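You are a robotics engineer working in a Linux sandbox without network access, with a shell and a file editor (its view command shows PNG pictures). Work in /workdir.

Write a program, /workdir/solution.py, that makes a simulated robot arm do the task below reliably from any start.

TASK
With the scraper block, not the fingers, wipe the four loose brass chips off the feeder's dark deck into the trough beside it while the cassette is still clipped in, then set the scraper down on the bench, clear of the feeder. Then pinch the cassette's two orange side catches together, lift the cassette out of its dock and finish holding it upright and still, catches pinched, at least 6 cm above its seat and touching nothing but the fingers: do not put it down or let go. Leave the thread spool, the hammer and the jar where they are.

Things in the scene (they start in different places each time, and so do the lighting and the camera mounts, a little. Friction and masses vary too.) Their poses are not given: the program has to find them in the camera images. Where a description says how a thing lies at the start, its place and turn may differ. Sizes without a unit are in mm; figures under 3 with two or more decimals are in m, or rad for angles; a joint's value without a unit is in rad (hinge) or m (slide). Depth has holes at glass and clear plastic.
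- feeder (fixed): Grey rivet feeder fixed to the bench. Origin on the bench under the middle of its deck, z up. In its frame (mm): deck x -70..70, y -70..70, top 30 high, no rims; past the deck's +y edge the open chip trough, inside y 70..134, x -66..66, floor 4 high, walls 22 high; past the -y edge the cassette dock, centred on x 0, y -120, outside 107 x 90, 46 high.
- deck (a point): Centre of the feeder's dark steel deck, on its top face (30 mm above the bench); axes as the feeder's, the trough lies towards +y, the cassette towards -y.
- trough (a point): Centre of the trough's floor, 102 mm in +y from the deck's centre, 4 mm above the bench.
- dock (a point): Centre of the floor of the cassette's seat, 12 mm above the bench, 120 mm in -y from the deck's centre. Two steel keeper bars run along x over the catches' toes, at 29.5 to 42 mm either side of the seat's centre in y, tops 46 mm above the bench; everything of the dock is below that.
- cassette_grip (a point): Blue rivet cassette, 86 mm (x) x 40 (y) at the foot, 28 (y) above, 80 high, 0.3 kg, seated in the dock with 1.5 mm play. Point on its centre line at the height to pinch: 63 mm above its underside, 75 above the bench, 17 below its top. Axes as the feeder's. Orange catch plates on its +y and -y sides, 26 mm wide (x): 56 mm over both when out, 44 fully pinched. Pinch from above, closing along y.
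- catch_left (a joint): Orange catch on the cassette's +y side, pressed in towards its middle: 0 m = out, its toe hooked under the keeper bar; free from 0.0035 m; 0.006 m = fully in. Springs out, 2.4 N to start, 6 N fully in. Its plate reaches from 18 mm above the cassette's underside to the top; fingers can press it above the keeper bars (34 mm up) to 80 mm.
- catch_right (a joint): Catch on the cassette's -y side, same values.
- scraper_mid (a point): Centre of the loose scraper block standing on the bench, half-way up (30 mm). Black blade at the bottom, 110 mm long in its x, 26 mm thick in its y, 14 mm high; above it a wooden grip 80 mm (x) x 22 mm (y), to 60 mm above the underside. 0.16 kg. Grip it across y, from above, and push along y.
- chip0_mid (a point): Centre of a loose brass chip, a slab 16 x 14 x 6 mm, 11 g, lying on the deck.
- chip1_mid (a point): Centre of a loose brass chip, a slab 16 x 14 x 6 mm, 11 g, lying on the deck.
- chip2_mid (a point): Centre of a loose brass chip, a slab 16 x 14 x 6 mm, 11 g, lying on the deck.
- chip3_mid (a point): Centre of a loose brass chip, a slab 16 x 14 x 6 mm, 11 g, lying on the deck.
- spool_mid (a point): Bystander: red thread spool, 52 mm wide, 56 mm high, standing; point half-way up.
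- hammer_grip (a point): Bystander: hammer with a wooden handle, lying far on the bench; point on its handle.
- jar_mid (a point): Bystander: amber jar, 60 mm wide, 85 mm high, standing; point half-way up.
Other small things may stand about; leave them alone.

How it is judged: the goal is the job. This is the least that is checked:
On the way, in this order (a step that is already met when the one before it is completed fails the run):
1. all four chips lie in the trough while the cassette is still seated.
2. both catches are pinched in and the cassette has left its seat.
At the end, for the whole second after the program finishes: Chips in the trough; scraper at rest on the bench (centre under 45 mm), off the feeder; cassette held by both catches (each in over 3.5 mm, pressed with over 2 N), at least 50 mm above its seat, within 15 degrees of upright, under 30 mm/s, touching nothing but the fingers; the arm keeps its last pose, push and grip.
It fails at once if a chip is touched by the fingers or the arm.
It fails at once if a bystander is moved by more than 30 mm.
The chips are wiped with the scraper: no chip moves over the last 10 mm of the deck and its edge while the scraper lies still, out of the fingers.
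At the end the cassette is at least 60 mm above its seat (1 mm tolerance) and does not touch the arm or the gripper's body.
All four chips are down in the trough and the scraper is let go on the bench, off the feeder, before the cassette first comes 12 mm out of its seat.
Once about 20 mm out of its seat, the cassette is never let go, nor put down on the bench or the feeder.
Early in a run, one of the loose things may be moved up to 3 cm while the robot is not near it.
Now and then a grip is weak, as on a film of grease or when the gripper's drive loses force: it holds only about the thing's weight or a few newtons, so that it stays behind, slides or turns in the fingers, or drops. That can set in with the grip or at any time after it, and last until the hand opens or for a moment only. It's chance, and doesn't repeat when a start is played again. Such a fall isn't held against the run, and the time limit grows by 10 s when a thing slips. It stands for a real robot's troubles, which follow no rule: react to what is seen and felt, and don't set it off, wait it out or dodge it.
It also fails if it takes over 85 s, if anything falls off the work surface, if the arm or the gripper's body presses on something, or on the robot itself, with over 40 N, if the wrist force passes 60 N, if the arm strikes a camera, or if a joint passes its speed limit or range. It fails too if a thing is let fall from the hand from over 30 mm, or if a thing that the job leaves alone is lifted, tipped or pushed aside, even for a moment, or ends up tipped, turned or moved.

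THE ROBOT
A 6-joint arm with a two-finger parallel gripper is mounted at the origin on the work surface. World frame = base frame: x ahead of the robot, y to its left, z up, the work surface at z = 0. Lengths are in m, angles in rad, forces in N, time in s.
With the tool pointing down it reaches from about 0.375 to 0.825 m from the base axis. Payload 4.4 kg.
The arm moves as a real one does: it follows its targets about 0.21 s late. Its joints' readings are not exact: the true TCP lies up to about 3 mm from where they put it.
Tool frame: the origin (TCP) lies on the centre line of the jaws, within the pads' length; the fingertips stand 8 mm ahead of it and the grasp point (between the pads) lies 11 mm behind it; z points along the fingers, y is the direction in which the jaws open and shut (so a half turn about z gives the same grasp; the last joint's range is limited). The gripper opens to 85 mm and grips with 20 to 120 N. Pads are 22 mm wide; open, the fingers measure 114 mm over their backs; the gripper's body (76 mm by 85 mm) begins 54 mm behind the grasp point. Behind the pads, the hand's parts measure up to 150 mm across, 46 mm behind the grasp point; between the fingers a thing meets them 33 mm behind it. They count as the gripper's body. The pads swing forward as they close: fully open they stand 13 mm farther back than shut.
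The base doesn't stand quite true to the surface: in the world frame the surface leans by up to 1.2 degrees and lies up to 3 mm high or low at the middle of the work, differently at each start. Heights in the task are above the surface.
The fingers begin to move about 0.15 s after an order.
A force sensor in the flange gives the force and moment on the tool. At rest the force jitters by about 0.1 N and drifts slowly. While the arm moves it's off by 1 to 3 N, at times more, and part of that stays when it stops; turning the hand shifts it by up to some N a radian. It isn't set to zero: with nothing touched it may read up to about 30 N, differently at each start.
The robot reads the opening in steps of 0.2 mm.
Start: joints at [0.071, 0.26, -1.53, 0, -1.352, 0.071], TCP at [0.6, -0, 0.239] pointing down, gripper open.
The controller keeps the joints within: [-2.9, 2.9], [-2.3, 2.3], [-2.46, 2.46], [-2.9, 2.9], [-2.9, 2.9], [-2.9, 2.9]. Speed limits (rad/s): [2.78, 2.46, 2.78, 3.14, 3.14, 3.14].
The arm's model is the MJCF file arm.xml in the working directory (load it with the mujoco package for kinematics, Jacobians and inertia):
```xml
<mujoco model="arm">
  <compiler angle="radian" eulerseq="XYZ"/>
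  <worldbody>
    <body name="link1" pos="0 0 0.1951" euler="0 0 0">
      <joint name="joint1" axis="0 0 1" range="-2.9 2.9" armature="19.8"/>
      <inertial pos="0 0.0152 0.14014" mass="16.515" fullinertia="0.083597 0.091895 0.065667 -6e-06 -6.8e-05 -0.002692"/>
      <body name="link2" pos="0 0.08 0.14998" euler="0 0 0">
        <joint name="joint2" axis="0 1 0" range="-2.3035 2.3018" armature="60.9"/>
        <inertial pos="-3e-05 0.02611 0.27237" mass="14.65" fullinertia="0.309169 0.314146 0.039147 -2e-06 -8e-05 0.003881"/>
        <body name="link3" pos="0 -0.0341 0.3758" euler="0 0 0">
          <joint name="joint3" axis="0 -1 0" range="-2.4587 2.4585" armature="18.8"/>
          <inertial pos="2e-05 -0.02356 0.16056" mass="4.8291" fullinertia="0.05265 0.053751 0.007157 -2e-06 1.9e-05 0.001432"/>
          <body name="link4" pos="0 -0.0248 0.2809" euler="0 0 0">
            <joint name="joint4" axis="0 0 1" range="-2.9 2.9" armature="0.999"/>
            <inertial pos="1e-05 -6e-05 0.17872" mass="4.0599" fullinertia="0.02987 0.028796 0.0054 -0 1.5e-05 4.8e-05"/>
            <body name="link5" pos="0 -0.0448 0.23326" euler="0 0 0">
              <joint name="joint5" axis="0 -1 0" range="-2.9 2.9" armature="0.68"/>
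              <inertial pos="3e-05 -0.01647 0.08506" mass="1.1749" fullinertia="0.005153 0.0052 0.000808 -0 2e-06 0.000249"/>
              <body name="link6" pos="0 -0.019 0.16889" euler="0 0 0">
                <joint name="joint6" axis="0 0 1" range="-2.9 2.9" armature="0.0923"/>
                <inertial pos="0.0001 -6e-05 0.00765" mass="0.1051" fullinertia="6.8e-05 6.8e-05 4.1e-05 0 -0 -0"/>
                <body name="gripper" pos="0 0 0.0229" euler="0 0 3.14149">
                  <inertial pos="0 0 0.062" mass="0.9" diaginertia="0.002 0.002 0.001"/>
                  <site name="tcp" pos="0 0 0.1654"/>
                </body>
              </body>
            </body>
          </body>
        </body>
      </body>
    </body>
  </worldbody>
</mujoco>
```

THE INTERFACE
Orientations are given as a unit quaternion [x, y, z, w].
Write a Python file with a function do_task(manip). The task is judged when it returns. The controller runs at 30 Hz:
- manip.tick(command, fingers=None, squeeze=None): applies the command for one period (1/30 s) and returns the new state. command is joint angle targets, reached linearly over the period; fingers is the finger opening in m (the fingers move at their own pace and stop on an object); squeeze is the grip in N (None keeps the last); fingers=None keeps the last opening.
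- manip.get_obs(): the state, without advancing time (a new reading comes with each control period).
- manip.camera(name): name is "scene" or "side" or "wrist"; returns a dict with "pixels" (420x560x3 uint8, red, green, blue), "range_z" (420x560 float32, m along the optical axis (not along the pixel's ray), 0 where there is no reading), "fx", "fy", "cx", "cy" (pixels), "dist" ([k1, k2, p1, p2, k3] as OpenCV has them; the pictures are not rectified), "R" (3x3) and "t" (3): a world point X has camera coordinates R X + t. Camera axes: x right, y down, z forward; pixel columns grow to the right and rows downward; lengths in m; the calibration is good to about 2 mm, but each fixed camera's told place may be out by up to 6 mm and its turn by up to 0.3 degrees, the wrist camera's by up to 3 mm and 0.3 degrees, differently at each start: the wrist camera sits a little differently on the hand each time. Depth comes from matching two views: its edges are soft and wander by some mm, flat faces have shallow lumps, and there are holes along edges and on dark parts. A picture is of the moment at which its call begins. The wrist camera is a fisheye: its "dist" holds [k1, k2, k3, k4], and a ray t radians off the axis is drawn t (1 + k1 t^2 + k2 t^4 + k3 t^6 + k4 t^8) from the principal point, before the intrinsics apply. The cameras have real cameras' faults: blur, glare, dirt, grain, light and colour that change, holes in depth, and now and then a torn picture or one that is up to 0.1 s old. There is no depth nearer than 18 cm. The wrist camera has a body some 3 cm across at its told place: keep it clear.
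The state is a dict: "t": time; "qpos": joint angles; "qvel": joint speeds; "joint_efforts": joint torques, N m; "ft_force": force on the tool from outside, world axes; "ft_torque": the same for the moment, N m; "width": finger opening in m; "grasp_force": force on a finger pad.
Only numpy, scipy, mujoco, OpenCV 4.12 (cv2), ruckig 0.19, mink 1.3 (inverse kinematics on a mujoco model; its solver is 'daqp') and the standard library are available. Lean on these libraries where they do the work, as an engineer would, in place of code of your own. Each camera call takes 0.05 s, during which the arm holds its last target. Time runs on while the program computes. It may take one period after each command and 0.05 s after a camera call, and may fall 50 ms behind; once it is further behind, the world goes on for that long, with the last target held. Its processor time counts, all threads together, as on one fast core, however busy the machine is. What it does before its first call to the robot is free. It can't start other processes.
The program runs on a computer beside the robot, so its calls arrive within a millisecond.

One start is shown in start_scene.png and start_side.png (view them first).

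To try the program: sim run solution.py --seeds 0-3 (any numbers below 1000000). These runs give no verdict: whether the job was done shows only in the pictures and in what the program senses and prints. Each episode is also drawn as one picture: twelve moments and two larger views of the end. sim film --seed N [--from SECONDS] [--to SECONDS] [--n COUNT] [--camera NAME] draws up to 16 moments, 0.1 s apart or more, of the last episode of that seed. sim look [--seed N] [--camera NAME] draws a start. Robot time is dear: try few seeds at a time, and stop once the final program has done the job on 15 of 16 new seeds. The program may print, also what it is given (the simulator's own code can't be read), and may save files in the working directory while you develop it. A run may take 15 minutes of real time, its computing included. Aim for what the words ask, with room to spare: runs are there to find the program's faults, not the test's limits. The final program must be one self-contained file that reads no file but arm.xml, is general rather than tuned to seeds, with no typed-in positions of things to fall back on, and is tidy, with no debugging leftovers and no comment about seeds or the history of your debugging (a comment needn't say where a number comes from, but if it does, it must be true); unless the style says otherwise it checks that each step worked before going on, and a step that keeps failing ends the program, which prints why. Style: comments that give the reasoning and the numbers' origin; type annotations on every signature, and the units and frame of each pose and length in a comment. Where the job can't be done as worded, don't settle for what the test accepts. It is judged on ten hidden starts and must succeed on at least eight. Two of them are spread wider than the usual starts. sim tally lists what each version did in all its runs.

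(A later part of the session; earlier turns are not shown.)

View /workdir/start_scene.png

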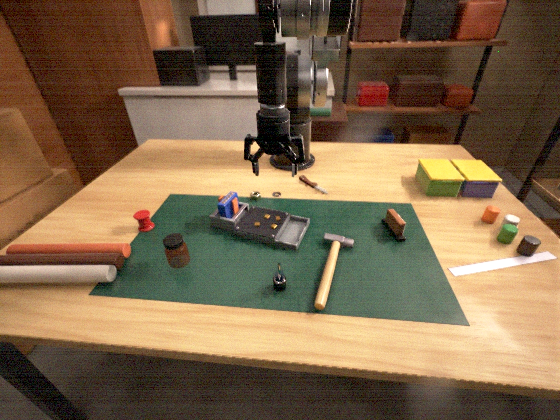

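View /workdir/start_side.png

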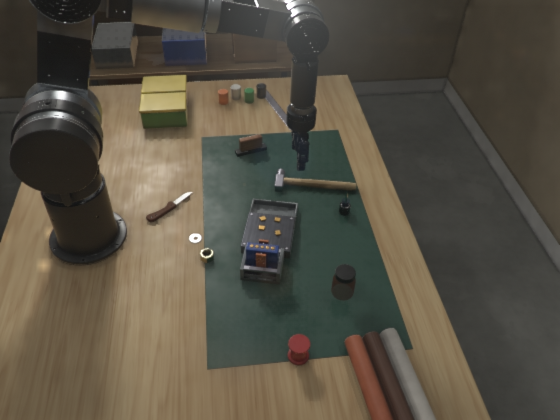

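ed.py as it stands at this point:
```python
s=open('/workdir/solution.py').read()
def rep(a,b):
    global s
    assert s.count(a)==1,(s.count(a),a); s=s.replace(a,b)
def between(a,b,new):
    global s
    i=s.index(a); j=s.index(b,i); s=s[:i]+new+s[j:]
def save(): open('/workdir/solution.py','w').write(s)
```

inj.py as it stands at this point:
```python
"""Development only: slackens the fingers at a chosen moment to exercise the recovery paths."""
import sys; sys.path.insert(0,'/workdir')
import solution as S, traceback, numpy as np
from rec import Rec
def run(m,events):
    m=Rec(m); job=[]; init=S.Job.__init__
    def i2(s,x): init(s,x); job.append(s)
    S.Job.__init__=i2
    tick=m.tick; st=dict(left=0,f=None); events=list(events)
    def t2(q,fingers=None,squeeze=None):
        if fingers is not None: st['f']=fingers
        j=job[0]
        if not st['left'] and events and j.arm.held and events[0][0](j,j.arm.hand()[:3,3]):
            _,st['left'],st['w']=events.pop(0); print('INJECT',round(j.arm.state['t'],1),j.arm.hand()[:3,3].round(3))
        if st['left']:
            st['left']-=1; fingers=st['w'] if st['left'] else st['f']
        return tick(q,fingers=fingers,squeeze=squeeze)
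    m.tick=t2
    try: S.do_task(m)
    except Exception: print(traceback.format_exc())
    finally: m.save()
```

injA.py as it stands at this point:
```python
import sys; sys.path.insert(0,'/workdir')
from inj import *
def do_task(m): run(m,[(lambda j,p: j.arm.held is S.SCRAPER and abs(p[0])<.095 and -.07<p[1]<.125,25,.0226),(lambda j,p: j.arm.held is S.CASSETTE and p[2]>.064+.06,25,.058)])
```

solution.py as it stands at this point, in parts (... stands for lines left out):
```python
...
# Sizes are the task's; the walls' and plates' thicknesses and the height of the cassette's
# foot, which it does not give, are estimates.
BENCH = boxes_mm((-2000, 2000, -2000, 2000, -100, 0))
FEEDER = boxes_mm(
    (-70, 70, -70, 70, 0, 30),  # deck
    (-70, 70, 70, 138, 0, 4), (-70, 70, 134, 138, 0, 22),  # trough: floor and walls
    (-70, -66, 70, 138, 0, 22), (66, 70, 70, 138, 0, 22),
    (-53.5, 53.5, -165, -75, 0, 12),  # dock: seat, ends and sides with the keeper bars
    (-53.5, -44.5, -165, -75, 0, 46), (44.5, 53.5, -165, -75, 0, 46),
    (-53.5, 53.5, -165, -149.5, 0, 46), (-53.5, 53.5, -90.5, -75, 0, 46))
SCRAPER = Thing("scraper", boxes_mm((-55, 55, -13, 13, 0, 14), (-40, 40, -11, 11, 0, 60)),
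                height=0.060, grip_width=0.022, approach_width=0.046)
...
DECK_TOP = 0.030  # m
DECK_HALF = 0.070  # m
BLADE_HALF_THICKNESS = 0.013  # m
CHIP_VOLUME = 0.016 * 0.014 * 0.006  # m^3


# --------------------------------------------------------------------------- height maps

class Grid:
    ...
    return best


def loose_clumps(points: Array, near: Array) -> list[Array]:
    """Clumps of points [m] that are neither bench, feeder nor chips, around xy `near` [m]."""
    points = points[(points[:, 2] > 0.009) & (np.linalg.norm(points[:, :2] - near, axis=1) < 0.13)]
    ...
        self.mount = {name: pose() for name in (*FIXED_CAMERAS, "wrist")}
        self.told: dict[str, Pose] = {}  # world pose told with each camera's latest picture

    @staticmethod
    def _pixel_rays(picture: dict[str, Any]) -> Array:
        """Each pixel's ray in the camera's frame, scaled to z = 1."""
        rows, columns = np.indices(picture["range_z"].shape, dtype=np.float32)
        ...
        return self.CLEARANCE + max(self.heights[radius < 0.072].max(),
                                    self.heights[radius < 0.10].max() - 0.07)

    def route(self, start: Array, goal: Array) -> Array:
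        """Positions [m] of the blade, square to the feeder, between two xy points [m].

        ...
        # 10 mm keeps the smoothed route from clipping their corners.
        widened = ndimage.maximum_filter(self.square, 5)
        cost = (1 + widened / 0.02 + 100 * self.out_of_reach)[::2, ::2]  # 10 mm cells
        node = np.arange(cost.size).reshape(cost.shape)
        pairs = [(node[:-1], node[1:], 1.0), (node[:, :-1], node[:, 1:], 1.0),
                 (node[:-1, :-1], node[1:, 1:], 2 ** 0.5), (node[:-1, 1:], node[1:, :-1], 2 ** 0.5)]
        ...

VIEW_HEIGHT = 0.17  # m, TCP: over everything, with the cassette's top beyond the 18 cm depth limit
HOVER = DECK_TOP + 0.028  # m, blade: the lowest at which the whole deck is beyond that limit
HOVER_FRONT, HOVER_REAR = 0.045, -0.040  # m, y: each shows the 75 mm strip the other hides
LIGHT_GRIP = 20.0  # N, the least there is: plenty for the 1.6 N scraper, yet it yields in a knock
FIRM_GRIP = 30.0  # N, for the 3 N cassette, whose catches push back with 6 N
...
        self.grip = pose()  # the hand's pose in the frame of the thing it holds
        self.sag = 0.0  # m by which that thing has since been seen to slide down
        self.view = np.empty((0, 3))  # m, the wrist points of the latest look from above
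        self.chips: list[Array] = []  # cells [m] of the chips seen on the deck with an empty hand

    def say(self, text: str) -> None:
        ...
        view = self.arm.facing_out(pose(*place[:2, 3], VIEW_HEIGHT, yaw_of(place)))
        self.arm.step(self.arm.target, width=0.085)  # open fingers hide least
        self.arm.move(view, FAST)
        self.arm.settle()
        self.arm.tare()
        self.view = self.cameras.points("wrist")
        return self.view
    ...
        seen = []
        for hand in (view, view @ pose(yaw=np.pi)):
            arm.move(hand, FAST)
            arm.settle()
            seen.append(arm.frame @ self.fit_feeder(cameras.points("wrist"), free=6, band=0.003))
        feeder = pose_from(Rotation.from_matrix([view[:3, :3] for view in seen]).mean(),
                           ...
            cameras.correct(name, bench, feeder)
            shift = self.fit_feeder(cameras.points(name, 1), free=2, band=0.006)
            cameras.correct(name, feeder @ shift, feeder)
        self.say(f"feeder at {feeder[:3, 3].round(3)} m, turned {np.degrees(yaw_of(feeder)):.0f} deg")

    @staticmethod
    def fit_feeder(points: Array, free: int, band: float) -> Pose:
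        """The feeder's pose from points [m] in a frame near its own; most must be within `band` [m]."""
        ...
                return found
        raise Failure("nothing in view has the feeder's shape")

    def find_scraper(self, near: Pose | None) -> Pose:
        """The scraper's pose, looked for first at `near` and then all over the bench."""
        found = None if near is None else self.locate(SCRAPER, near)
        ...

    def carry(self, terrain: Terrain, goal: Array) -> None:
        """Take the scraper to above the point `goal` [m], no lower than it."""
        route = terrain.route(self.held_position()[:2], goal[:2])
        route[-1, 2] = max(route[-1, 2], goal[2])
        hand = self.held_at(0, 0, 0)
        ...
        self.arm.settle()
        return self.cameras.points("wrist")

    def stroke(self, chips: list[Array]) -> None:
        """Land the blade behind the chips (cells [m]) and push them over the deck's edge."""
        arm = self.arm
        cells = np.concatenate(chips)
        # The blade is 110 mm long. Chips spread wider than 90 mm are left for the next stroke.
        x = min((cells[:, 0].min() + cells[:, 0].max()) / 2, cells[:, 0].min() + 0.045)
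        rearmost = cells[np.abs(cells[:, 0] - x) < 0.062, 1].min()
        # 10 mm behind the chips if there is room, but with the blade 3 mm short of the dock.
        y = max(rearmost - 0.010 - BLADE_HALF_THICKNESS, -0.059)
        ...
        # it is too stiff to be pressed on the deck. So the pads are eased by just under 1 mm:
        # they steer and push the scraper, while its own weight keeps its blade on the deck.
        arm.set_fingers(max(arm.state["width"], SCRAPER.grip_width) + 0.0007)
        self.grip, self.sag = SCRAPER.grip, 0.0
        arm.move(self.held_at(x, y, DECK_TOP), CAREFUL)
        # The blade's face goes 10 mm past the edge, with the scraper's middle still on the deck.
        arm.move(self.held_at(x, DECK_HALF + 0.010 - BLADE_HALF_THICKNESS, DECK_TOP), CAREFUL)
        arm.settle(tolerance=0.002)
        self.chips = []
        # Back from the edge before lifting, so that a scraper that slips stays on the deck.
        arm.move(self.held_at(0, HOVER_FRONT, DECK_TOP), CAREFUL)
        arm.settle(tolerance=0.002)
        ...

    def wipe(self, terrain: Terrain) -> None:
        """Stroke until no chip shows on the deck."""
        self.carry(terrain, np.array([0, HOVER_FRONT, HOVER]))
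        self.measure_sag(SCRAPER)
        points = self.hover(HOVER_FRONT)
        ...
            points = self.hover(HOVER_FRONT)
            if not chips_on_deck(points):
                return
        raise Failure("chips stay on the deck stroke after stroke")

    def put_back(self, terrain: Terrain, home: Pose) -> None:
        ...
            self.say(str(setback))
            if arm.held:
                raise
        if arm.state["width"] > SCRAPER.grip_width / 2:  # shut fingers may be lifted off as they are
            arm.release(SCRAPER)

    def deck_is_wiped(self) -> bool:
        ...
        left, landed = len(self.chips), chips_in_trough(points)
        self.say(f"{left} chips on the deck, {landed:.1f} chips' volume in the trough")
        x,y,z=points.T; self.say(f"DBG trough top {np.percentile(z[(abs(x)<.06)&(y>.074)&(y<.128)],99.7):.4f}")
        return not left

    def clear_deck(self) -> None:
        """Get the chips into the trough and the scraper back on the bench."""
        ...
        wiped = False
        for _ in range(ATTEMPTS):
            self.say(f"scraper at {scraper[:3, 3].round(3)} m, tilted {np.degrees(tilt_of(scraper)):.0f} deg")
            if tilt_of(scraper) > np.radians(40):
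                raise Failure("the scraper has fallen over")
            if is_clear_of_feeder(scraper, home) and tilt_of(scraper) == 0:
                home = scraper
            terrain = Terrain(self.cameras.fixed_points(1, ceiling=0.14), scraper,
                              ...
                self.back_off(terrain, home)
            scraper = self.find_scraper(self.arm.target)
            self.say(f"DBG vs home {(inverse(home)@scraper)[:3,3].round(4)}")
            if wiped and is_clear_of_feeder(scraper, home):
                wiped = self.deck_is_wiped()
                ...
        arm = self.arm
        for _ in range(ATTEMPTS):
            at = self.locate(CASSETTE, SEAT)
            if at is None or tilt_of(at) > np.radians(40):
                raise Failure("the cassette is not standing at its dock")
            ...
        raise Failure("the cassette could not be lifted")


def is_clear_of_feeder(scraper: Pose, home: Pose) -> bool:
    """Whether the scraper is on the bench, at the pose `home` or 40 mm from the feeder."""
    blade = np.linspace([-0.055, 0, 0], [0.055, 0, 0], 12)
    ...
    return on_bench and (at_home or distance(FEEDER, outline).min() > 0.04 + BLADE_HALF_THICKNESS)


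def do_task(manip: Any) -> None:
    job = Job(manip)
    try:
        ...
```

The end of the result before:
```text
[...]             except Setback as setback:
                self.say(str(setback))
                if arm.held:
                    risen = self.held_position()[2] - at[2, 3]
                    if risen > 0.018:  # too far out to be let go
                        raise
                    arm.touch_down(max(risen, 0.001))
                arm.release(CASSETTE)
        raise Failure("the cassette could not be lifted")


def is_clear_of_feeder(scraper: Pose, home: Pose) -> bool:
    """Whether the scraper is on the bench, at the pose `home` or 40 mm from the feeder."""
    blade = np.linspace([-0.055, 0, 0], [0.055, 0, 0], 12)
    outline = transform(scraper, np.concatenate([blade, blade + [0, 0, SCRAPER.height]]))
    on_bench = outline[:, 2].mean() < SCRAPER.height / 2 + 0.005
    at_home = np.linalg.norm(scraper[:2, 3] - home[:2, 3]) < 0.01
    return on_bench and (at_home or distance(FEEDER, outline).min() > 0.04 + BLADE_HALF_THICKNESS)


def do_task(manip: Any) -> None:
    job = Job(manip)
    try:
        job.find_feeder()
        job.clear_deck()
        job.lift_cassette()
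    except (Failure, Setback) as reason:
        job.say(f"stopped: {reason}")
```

```bash
cd /workdir; python - <<'E'
from ed import *
between("FEEDER = boxes_mm(","    (-53.5, 53.5, -165, -75, 0, 12)",'''TROUGH = boxes_mm((-70, 70, 70, 138, 0, 4), (-70, 70, 134, 138, 0, 22),
                  (-70, -66, 70, 138, 0, 22), (66, 70, 70, 138, 0, 22))
FEEDER = np.concatenate([TROUGH, boxes_mm(
    (-70, 70, -70, 70, 0, 30),  # deck
''')
rep("(-53.5, 53.5, -90.5, -75, 0, 46))","(-53.5, 53.5, -90.5, -75, 0, 46))])")
between("    def route(","        node = np.arange",'''    def route(self, start: Array, goal: Array, chips: list[Array]) -> Array:
        """Positions [m] of the blade, square to the feeder, between two xy points [m].

        It goes round tall things and stays low, so that a slip is a short fall on flat ground.
        It also keeps off the trough and the chips (cells [m]), on which the scraper would topple.
        """
        grid = self.grid
        uneven = grid.draw(TROUGH, pose()) > 0
        for chip in chips:
            uneven[tuple(grid.index(chip).T)] = True
        uneven = ndimage.maximum_filter(uneven, (23, 7))  # the blade's footprint
        # Going 20 mm higher costs as much as going twice as far. Widening things by another
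        # 10 mm keeps the smoothed route from clipping their corners.
        widened = ndimage.maximum_filter(self.square, 5)
        cost = (1 + widened / 0.02 + 5 * uneven + 100 * self.out_of_reach)[::2, ::2]  # 10 mm cells
''')
rep("terrain.route(self.held_position()[:2], goal[:2])","terrain.route(self.held_position()[:2], goal[:2], self.chips)")
between("        self.carry(terrain, np.array([0, HOVER_FRONT","        raise Failure(\"chips stay",'''        self.carry(terrain, np.array([0, HOVER_REAR, HOVER]))
        self.measure_sag(SCRAPER)
        # Chips may have moved since the empty hand saw them, so they are all looked for again.
        points = self.hover(HOVER_REAR)
        if len(chips_on_deck(points)) < len(self.chips):
            self.say("DBG second look")
            points = np.concatenate([points, self.hover(HOVER_FRONT)])
        self.chips += chips_on_deck(points)
        for _ in range(ATTEMPTS):
            self.say(f"DBG chips {[(c.mean(0).round(3).tolist(), len(c)*4) for c in self.chips]}")
            if not self.chips:
                return
            self.stroke()
            self.chips += chips_on_deck(self.hover(HOVER_FRONT))
''')
rep('''    def stroke(self, chips: list[Array]) -> None:
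        """Land the blade behind the chips (cells [m]) and push them over the deck's edge."""
        arm = self.arm
        cells = np.concatenate(chips)
        # The blade is 110 mm long. Chips spread wider than 90 mm are left for the next stroke.
        x = min((cells[:, 0].min() + cells[:, 0].max()) / 2, cells[:, 0].min() + 0.045)
''','''    def stroke(self) -> None:
        """Land the blade behind the chips and push them over the deck's edge."""
        arm = self.arm
        cells = np.concatenate(self.chips)
        # The blade is 110 mm long. Chips spread wider than 100 mm are left for the next stroke.
        x = min((cells[:, 0].min() + cells[:, 0].max()) / 2, cells[:, 0].min() + 0.050)
''')
rep('''        self.chips = []
        # Back''','''        self.chips = [chip for chip in self.chips if chip[:, 0].mean() > x + 0.050]
        # Back''')
rep("self.grip, self.sag = SCRAPER.grip, 0.0","self.grip, self.sag, arm.held = SCRAPER.grip, 0.0, None")
rep("HOVER_FRONT, HOVER_REAR = 0.045, -0.040","HOVER_FRONT, HOVER_REAR = 0.045, -0.043")
rep("of the chips seen on the deck with an empty hand","of each chip known to be on the deck")
rep('''        if arm.state["width"] > SCRAPER.grip_width / 2:  # shut fingers may be lifted off as they are
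''','''        if arm.state["width"] > SCRAPER.grip_width * 2 / 3:  # shut fingers are lifted off as they are
''')
# feeder fit: retries and a non-fatal alignment of the fixed cameras
between("    @staticmethod\n    def fit_feeder","    def find_scraper",'''    def sight_feeder(self) -> Pose:
        """The feeder's world pose as the wrist camera shows it from where it is."""
        for _ in range(ATTEMPTS):
            self.arm.settle()
            found = fit_feeder(self.cameras.points("wrist"), free=6, band=0.003)
            if found is not None:
                return self.arm.frame @ found
        raise Failure("nothing in view has the feeder's shape")

''')
rep('''def loose_clumps''','''def fit_feeder(points: Array, free: int, band: float) -> Pose | None:
    """The feeder's pose from points [m] in a frame near its own, if most fit within `band` [m]."""
    x, y, z = points.T
    nearby = (np.abs(x) < 0.10) & (y > -0.19) & (y < 0.16) & (z > -0.02) & (z < 0.11)
    points = thin(points[nearby], 2000)
    if len(points) < 500:
        return None
    model = np.concatenate([LOADED_FEEDER, BENCH])
    found = fit(model, points, pose(), free)
    local = transform(inverse(found), points)
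    on_surface = np.abs(distance(model, local)) < band
    # The deck is square: only the dock and the cassette vouch for the heading.
    tall = local[:, 2] > DECK_TOP + 0.012
    return found if on_surface.mean() > 0.75 and np.mean(on_surface & tall) > 0.03 else None


def loose_clumps''')
between("            arm.settle()\n            seen.append",'        self.say(f"feeder at','''            seen.append(self.sight_feeder())
        feeder = pose_from(Rotation.from_matrix([each[:3, :3] for each in seen]).mean(),
                           np.mean([each[:3, 3] for each in seen], axis=0))
        cameras.correct("wrist", seen[1], feeder)

        # The fixed cameras' bench is laid on the feeder's, then slid until their feeder agrees.
        offset = inverse(arm.frame) @ feeder
        level = arm.frame @ pose(*offset[:2, 3], yaw=yaw_of(offset))
        arm.set_frame(feeder)
        for name in FIXED_CAMERAS:
            cameras.correct(name, level, feeder)
            shift = fit_feeder(cameras.points(name, 1), free=2, band=0.006)
            self.say(f"DBG shift {None if shift is None else shift[:2,3].round(4)}") if shift is None else 0
            if shift is not None:
                cameras.correct(name, feeder @ shift, feeder)
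''')
rep('''        return not left
''','''        # Chips lean and hide each other, so four read anywhere from 3.5 to 4.9.
        if not left and landed < 2.5:
            raise Failure("the chips have left the deck but are not in the trough")
        return not left
''')
between("def is_clear_of_feeder","def do_task","")
rep("# --------------------------------------------------------------------------- height maps",'''def is_parked(scraper: Pose, home: Pose) -> bool:
    """Whether the scraper at this pose rests on the bench, clear of the feeder.

    Standing, it must be at the pose `home` or 40 mm from the feeder. If a slip has laid it on
    its side, where it cannot be gripped, 10 mm will do.
    """
    spine = np.array([[x, 0, z] for x in np.linspace(-0.055, 0.055, 12) for z in (0, 0.03, 0.06)])
    spine = transform(scraper, spine)
    gap = distance(FEEDER, spine).min() - BLADE_HALF_THICKNESS
    at_home = np.linalg.norm((scraper - home)[:3, 3]) < 0.01
    on_bench = spine[:, 2].mean() < SCRAPER.height / 2 + 0.005
    return on_bench and (at_home or gap > (0.04 if tilt_of(scraper) < GRIP_TILT else 0.01))


# --------------------------------------------------------------------------- height maps''')
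rep("CHIP_VOLUME =","GRIP_TILT = np.radians(40)  # a thing that leans more would bring the hand down on the bench\nCHIP_VOLUME =")
s_=open('solution.py').read()
import ed
ed.s=ed.s.replace("is_clear_of_feeder","is_parked").replace("> np.radians(40)","> GRIP_TILT")
save()
E
cat > injA.py <<'E'
import sys; sys.path.insert(0,'/workdir')
from inj import *
def do_task(m): run(m,[(lambda j,p: j.arm.held is S.SCRAPER and abs(p[0])<.085 and -.07<p[1]<.125,20,.025),(lambda j,p: j.arm.held is S.CASSETTE and p[2]>.064+.06,25,.058)])
E
time sim run injA.py --seeds 9-12 | cut -c1-260
```

```text
seed 9: ran (75.84 s, 1.38 s of it while the program computed)
  peaks (forces smoothed over 0.04 s; joint_speed as a share of its limit): {'wrist_N': 25.18, 'joint_speed': 0.66}
  printed:
    log 62361
      5.3 s  feeder at [ 0.498 -0.071  0.002] m, turned 9 deg
      9.0 s  scraper at [ 0.019 -0.33  -0.002] m, tilted 0 deg
     10.4 s  DBG again [ 0.0003  0.0045 -0.0002]
     12.7 s  DBG close [-0.1  0.   5.9] [ 0.0191 -0.33    0.0305] w 0.0218 g 21.7
     15.1 s  DBG slide [0.0012 0.0001] [301, 243] w 0.0218 g 19.9
     15.4 s  DBG route [[19, -330, 117], [-44, -305, 33], [-94, -255, 25], [-132, -205, 40], [-134, -155, 40], [-134, -105, 55], [-114, -55, 71], [-64, -35, 71], [0, -43, 71]]
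    INJECT 18.7 [-0.084 -0.039  0.105]
     19.6 s  the scraper slipped out of the fingers
     20.8 s  DBG vs home [ 0.0743 -0.2954  0.0311]
     20.8 s  scraper at [-0.055 -0.034  0.03 ] m, tilted 0 deg
     22.4 s  DBG again [-0.0005  0.0016 -0.0003]
     24.8 s  DBG close [ 1.1 -0.   7.2] [-0.0548 -0.0345  0.0622] w 0.0218 g 23.0
     26.1 s  DBG slide [0.0074 0.0036] [232, 178] w 0.0216 g 24.6
     26.6 s  DBG route [[-55, -34, 74]]
     27.7 s  DBG slide [0.007  0.0049] [203, 167] w 0.0216 g 24.6
     28.8 s  DBG chips [([-0.029, -0.001], 224), ([-0.025, 0.043], 192), ([0.015, 0.004], 232), ([0.019, 0.044], 264), ([-0.032, 0.0], 240), ([-0.027, 0.043], 252), ([0.012, 0.005], 224), ([0.017, 0.045], 244)]
    DBG touch 32.5 0.0685 [-2.5  0.4 15.7]
     36.7 s  DBG close [ 0.2 -0.7 -2.1] [0.    0.045 0.062] w 0.0218 g 19.8
     37.8 s  DBG slide [-0.      0.0009] [253, 177] w 0.0218 g 19.8
     38.1 s  DBG chips []
     38.1 s  DBG route [[0, 45, 74], [-65, -13, 74], [-115, -57, 72], [-135, -103, 55], [-135, -153, 25], [-133, -203, 25], [-95, -253, 25], [-45, -303, 25], [19, -330, 114]]
     42.9 s  DBG slide [-0.0017 -0.0023] [369, 272] w 0.0218 g 19.8
    DBG touch 47.7333 0.0316 [ 0.1  0.2 -0. ]
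     49.7 s  DBG vs home [ 0.0012 -0.0002 -0.    ]
     52.4 s  0 chips on the deck, 4.1 chips' volume in the trough
     52.4 s  DBG trough top 0.0185
     54.2 s  cassette at [-0.0016 -0.1217  0.0117] m, tilted 0 deg -179.5
     55.3 s  DBG again [-0.0015  0.0009 -0.0005]
     59.8 s  DBG close [-1.9  2.5 12.7] [-0.     -0.1186  0.064 ] w 0.0424 g 18.8
     60.9 s  DBG slide [ 0.0004 -0.0008] [260, 229] w 0.0420 g 20.9
    INJECT 62.6 [-0.    -0.119  0.125]
     63.3 s  DBG slide [] [0, 0] w 0.0580 g 0.0
     63.3 s  the cassette is neither seen nor felt in the fingers
     64.8 s  cassette at [ 0.0016 -0.1054  0.0202] m, tilted 26 deg 179.9
     66.8 s  DBG again [-0.0031  0.0015  0.0002]
     70.7 s  DBG close [-1.4 -0.7  1.7] [ 0.0023 -0.1281  0.067 ] w 0.0422 g 20.2
     74.2 s  DBG slide [0.0031 0.0014] [270, 278] w 0.0410 g 30.7
     74.5 s  holding the cassette 77 mm above its seat
seed 10: ran (83.39 s, 1.23 s of it while the program computed)
  peaks (forces smoothed over 0.04 s; joint_speed as a share of its limit): {'wrist_N': 29.19, 'joint_speed': 0.67}
  printed:
    log 48892
      5.2 s  feeder at [ 0.533  0.014 -0.   ] m, turned -13 deg
      8.6 s  scraper at [-0.025  0.253  0.001] m, tilted 0 deg
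     10.0 s  DBG again [-0.0002  0.003   0.    ]
     12.3 s  DBG close [0.  0.3 5.5] [-0.0251  0.2532  0.0327] w 0.0218 g 22.1
     13.9 s  DBG slide [0.0023 0.0058] [330, 83] w 0.0218 g 21.2
     14.6 s  DBG route [[-25, 253, 63], [-92, 213, 38], [-140, 189, 25], [-152, 143, 25], [-152, 93, 25], [-152, 43, 25], [-140, -5, 49], [-92, -19, 55], [-42, -35, 71]]
    INJECT 17.8 [-0.084 -0.022  0.089]
     18.7 s  the scraper slipped out of the fingers
     19.8 s  DBG vs home [0.0791 0.2784 0.0291]
     19.8 s  scraper at [-0.044 -0.036  0.03 ] m, tilted 0 deg
     21.1 s  DBG again [ 0.      0.0041 -0.0001]
     23.5 s  DBG close [-0.1  0.6  7.6] [-0.0441 -0.0356  0.0622] w 0.0218 g 22.5
     25.4 s  DBG slide [0.0004 0.0076] [431, 61] w 0.0218 g 21.3
     25.9 s  DBG route [[-44, -36, 71]]
     27.1 s  DBG slide [0.0012 0.0029] [409, 91] w 0.0218 g 21.2
     28.3 s  DBG chips [([-0.029, 0.043], 212), ([-0.024, 0.007], 212), ([0.017, 0.045], 248), ([0.023, 0.004], 240), ([-0.03, 0.044], 256), ([-0.025, 0.007], 228), ([0.016, 0.046], 256), ([0.022, 0.004], 232)]
    DBG touch 32.025 0.0639 [ 0.3  0.3 -0.2]
     36.0 s  DBG close [ 0.3 -0.2  4.6] [-0.     0.045  0.062] w 0.0218 g 20.1
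     37.0 s  DBG slide [0.0275 0.0293] [171, 29] w 0.0218 g 9.1
    DBG touch 39.0917 0.0854 [-0.3  0.3  1.1]
     39.6 s  the grip on the scraper did not hold
     41.1 s  DBG vs home [0.0187 0.2076 0.0293]
     41.1 s  scraper at [0.    0.046 0.03 ] m, tilted 0 deg
     42.3 s  DBG again [ 0.0002 -0.004  -0.    ]
     44.6 s  DBG close [0.1 0.2 6.7] [0.0001 0.0463 0.0619] w 0.0218 g 21.5
     45.6 s  DBG slide [0.0009 0.0005] [358, 102] w 0.0218 g 20.4
     46.0 s  DBG route [[0, 46, 55], [1, -12, 71]]
     47.4 s  DBG slide [0.0008 0.0037] [387, 90] w 0.0218 g 20.4
     48.4 s  DBG chips []
     48.4 s  DBG route [[0, -43, 71], [-59, 18, 61], [-109, 50, 55], [-129, 88, 55], [-127, 138, 50], [-89, 188, 46], [-25, 253, 40]]
     52.9 s  DBG slide [0.002  0.0043] [300, 123] w 0.0218 g 20.4
    DBG touch 56.125 0.0338 [ 0.3 -0.3  0.5]
     58.1 s  DBG vs home [ 0.0004 -0.0019 -0.    ]
     60.1 s  0 chips on the deck, 4.3 chips' volume in the trough
     60.1 s  DBG trough top 0.0207
     61.8 s  cassette at [-0.0008 -0.1218  0.0118] m, tilted 0 deg -179.1
     62.8 s  DBG again [-0.0007 -0.0001 -0.0003]
     66.2 s  DBG close [-3.  -2.8 29.3] [ 0.    -0.12   0.064] w 0.0430 g 18.7
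     67.3 s  DBG slide [-0.0012 -0.0023] [475, 114] w 0.0422 g 21.1
    INJECT 69.0 [ 0.    -0.12   0.125]
     69.7 s  DBG slide [] [0, 0] w 0.0580 g 0.0
     69.7 s  the cassette is neither seen nor felt in the fingers
     71.3 s  cassette at [ 0.0007 -0.106   0.0202] m, tilted 26 deg -179.5
     72.9 s  DBG again [-0.0043  0.0031  0.0006]
     78.2 s  DBG close [-1.5  0.1  4.9] [ 0.0016 -0.1268  0.0679] w 0.0422 g 19.9
     81.8 s  DBG slide [0.0017 0.0018] [431, 140] w 0.0410 g 31.1
     82.1 s  holding the cassette 78 mm above its seat
seed 11: ran (82.01 s, 1.24 s of it while the program computed)
  peaks (forces smoothed over 0.04 s; joint_speed as a share of its limit): {'wrist_N': 33.11, 'joint_speed': 0.69}
  printed:
    log 04186
      5.4 s  feeder at [ 0.48   0.068 -0.005] m, turned -17 deg
      8.9 s  scraper at [-0.144  0.219  0.001] m, tilted 0 deg
     10.2 s  DBG again [-0.0012  0.0044 -0.    ]
     12.6 s  DBG close [0.  0.5 6.2] [-0.1435  0.2186  0.0329] w 0.0218 g 22.2
     13.8 s  DBG slide [ 0.0029 -0.    ] [239, 133] w 0.0218 g 21.1
     14.6 s  DBG route [[-144, 219, 40], [-159, 152, 25], [-159, 102, 33], [-147, 52, 51], [-101, 2, 55], [-59, -36, 71], [0, -43, 71]]
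    INJECT 16.9 [-0.082 -0.022  0.096]
     17.8 s  the scraper slipped out of the fingers
     19.0 s  DBG vs home [-0.0138  0.2739  0.0289]
     19.0 s  scraper at [-0.044 -0.037  0.03 ] m, tilted 0 deg
     20.3 s  DBG again [ 0.0002  0.0033 -0.    ]
     22.6 s  DBG close [-0.8  1.2  4.7] [-0.0437 -0.0369  0.0629] w 0.0218 g 21.2
     24.5 s  DBG slide [0.0015 0.0269] [375, 58] w 0.0218 g 20.4
     25.1 s  DBG route [[-44, -37, 71]]
     26.4 s  DBG slide [0.0022 0.0133] [347, 69] w 0.0218 g 20.4
     27.5 s  DBG chips [([-0.019, 0.041], 228), ([-0.015, 0.002], 228), ([0.025, -0.003], 252), ([0.031, 0.036], 252), ([-0.021, 0.041], 264), ([-0.016, 0.002], 252), ([0.023, -0.002], 228), ([0.028, 0.037], 252)]
    DBG touch 31.2083 0.0641 [-0.5  0.4 -0.1]
     35.5 s  DBG close [0.5 0.6 4.8] [0.    0.045 0.062] w 0.0218 g 19.9
     36.5 s  DBG slide [0.0299 0.0283] [117, 65] w 0.0218 g 8.8
    DBG touch 38.5083 0.0865 [-0.6 -1.1  1.2]
     39.0 s  the grip on the scraper did not hold
     40.5 s  DBG vs home [-0.0811  0.2071  0.0291]
     40.5 s  scraper at [-0.001  0.048  0.03 ] m, tilted 0 deg
     41.7 s  DBG again [-0.     -0.0017  0.    ]
     44.0 s  DBG close [-0.3  1.1  7.8] [-0.0011  0.0478  0.0619] w 0.0218 g 21.8
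     45.1 s  DBG slide [0.0017 0.0148] [332, 58] w 0.0218 g 20.6
     45.4 s  DBG route [[-1, 48, 55], [-7, -13, 70]]
     46.7 s  DBG slide [0.0026 0.0134] [350, 78] w 0.0218 g 20.6
     47.8 s  DBG chips []
     47.8 s  DBG route [[0, -43, 71], [-67, 17, 61], [-117, 53, 55], [-157, 97, 42], [-167, 147, 25], [-161, 197, 37]]
     51.9 s  DBG slide [0.003  0.0014] [229, 123] w 0.0218 g 20.6
    DBG touch 55.1083 0.034 [ 0.5  0.1 -0.1]
     57.1 s  DBG vs home [ 0.0001  0.003  -0.0001]
     59.1 s  0 chips on the deck, 4.2 chips' volume in the trough
     59.1 s  DBG trough top 0.0153
     60.8 s  cassette at [-0.0011 -0.1204  0.0118] m, tilted 0 deg -179.5
     61.9 s  DBG again [-0.0008 -0.0011 -0.0003]
     65.8 s  DBG close [ 0.9 -1.9 28.8] [-0.     -0.1208  0.064 ] w 0.0430 g 18.0
     66.9 s  DBG slide [0.0013 0.0074] [358, 72] w 0.0420 g 21.7
    INJECT 68.6 [ 0.    -0.122  0.125]
     69.3 s  DBG slide [] [0, 0] w 0.0580 g 0.0
     69.3 s  the cassette is neither seen nor felt in the fingers
     70.9 s  cassette at [-1.000e-04 -1.053e-01  2.040e-02] m, tilted 26 deg 179.8
     72.5 s  DBG again [-0.0041  0.0008 -0.0005]
     76.9 s  DBG close [-1.3  1.2  3.9] [ 0.0006 -0.1252  0.0685] w 0.0422 g 19.9
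     80.4 s  DBG slide [0.0019 0.009 ] [416, 46] w 0.0410 g 32.0
     80.7 s  holding the cassette 77 mm above its seat
seed 12: ran (76.38 s, 1.34 s of it while the program computed)
  peaks (forces smoothed over 0.04 s; joint_speed as a share of its limit): {'wrist_N': 33.54, 'joint_speed': 0.57}
  printed:
    log 44148
      5.1 s  feeder at [0.521 0.114 0.001] m, turned -11 deg
      8.7 s  scraper at [-0.073 -0.365 -0.002] m, tilted 0 deg
     10.1 s  DBG again [ 0.0033 -0.0016  0.    ]
     12.5 s  DBG close [0.6 0.2 8.4] [-0.0731 -0.3651  0.0301] w 0.0218 g 21.9
     13.7 s  DBG slide [-0.0002 -0.001 ] [150, 205] w 0.0218 g 20.5
     14.8 s  DBG route [[-73, -365, 25], [-18, -351, 31], [32, -307, 35], [82, -257, 31], [130, -213, 25], [142, -167, 25], [150, -117, 25], [140, -67, 63], [92, -37, 71], [42, -37, 71]]
    INJECT 18.6 [ 0.081 -0.038  0.103]
     19.4 s  DBG slide [0.0415] [46, 0] w 0.0190 g 0.0
     19.7 s  the scraper slipped out of the fingers
     21.0 s  DBG vs home [0.3244 0.118  0.0314]
     21.0 s  scraper at [ 0.036 -0.038  0.029] m, tilted 0 deg
     22.6 s  DBG again [-0.0019 -0.002   0.0001]
     24.9 s  DBG close [-0.1  0.9  2.9] [ 0.0356 -0.0375  0.0627] w 0.0218 g 21.3
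     26.8 s  DBG slide [0.001  0.0017] [293, 155] w 0.0218 g 20.7
     27.4 s  DBG route [[36, -38, 71]]
     29.0 s  DBG slide [0.0005 0.0004] [301, 166] w 0.0218 g 20.7
     30.0 s  DBG chips [([-0.02, 0.047], 224), ([-0.014, 0.005], 232), ([0.018, -0.004], 212), ([0.027, 0.046], 240), ([-0.023, 0.047], 248), ([-0.016, 0.006], 236), ([0.015, -0.003], 228), ([0.024, 0.047], 252)]
    DBG touch 33.6583 0.0641 [-0.3  0.2 -1.1]
     37.7 s  DBG close [-0.4  1.5  6.8] [-0.     0.045  0.062] w 0.0218 g 21.0
     38.8 s  DBG slide [0.0027 0.003 ] [281, 149] w 0.0218 g 19.9
     39.1 s  DBG chips []
     39.1 s  DBG route [[0, 45, 67], [60, -12, 65], [110, -44, 71], [148, -94, 40], [140, -144, 25], [140, -194, 25], [110, -242, 25], [60, -254, 25], [12, -284, 27], [-30, -334, 35]]
     45.2 s  DBG slide [0.0021 0.0002] [136, 238] w 0.0218 g 19.9
    DBG touch 48.2583 0.0318 [-3.2 -0.1 30.4]
     50.3 s  DBG vs home [-0.0041  0.0021 -0.    ]
     52.9 s  0 chips on the deck, 4.0 chips' volume in the trough
     52.9 s  DBG trough top 0.0115
     54.8 s  cassette at [-0.0015 -0.1204  0.0118] m, tilted 0 deg -179.6
     55.9 s  DBG again [-0.0014 -0.0009 -0.0001]
     60.8 s  DBG close [-3.4  4.  33.3] [-0.     -0.1177  0.064 ] w 0.0428 g 18.5
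     61.9 s  DBG slide [0.0004 0.0015] [443, 150] w 0.0420 g 21.2
    INJECT 63.6 [ 0.    -0.118  0.125]
     64.3 s  DBG slide [] [0, 0] w 0.0580 g 0.0
     64.3 s  the cassette is neither seen nor felt in the fingers
     65.9 s  cassette at [-0.0027 -0.1342  0.0203] m, tilted 26 deg 179.7
     67.4 s  DBG again [0.0008 0.0003 0.0008]
     71.2 s  DBG close [-1.9  3.4  5.3] [-0.0025 -0.1116  0.0671] w 0.0424 g 19.5
     74.8 s  DBG slide [-0.0001 -0.0013] [375, 138] w 0.0410 g 30.7
     75.1 s  holding the cassette 77 mm above its seat
seed 9 drawn, picture: /workdir/pics/film_22_9.png
seed 10 drawn, picture: /workdir/pics/film_22_10.png
seed 11 drawn, picture: /workdir/pics/film_22_11.png
seed 12 drawn, picture: /workdir/pics/film_22_12.png
4 run

real	3m8.930s
user	0m0.040s
sys	0m0.019s
```

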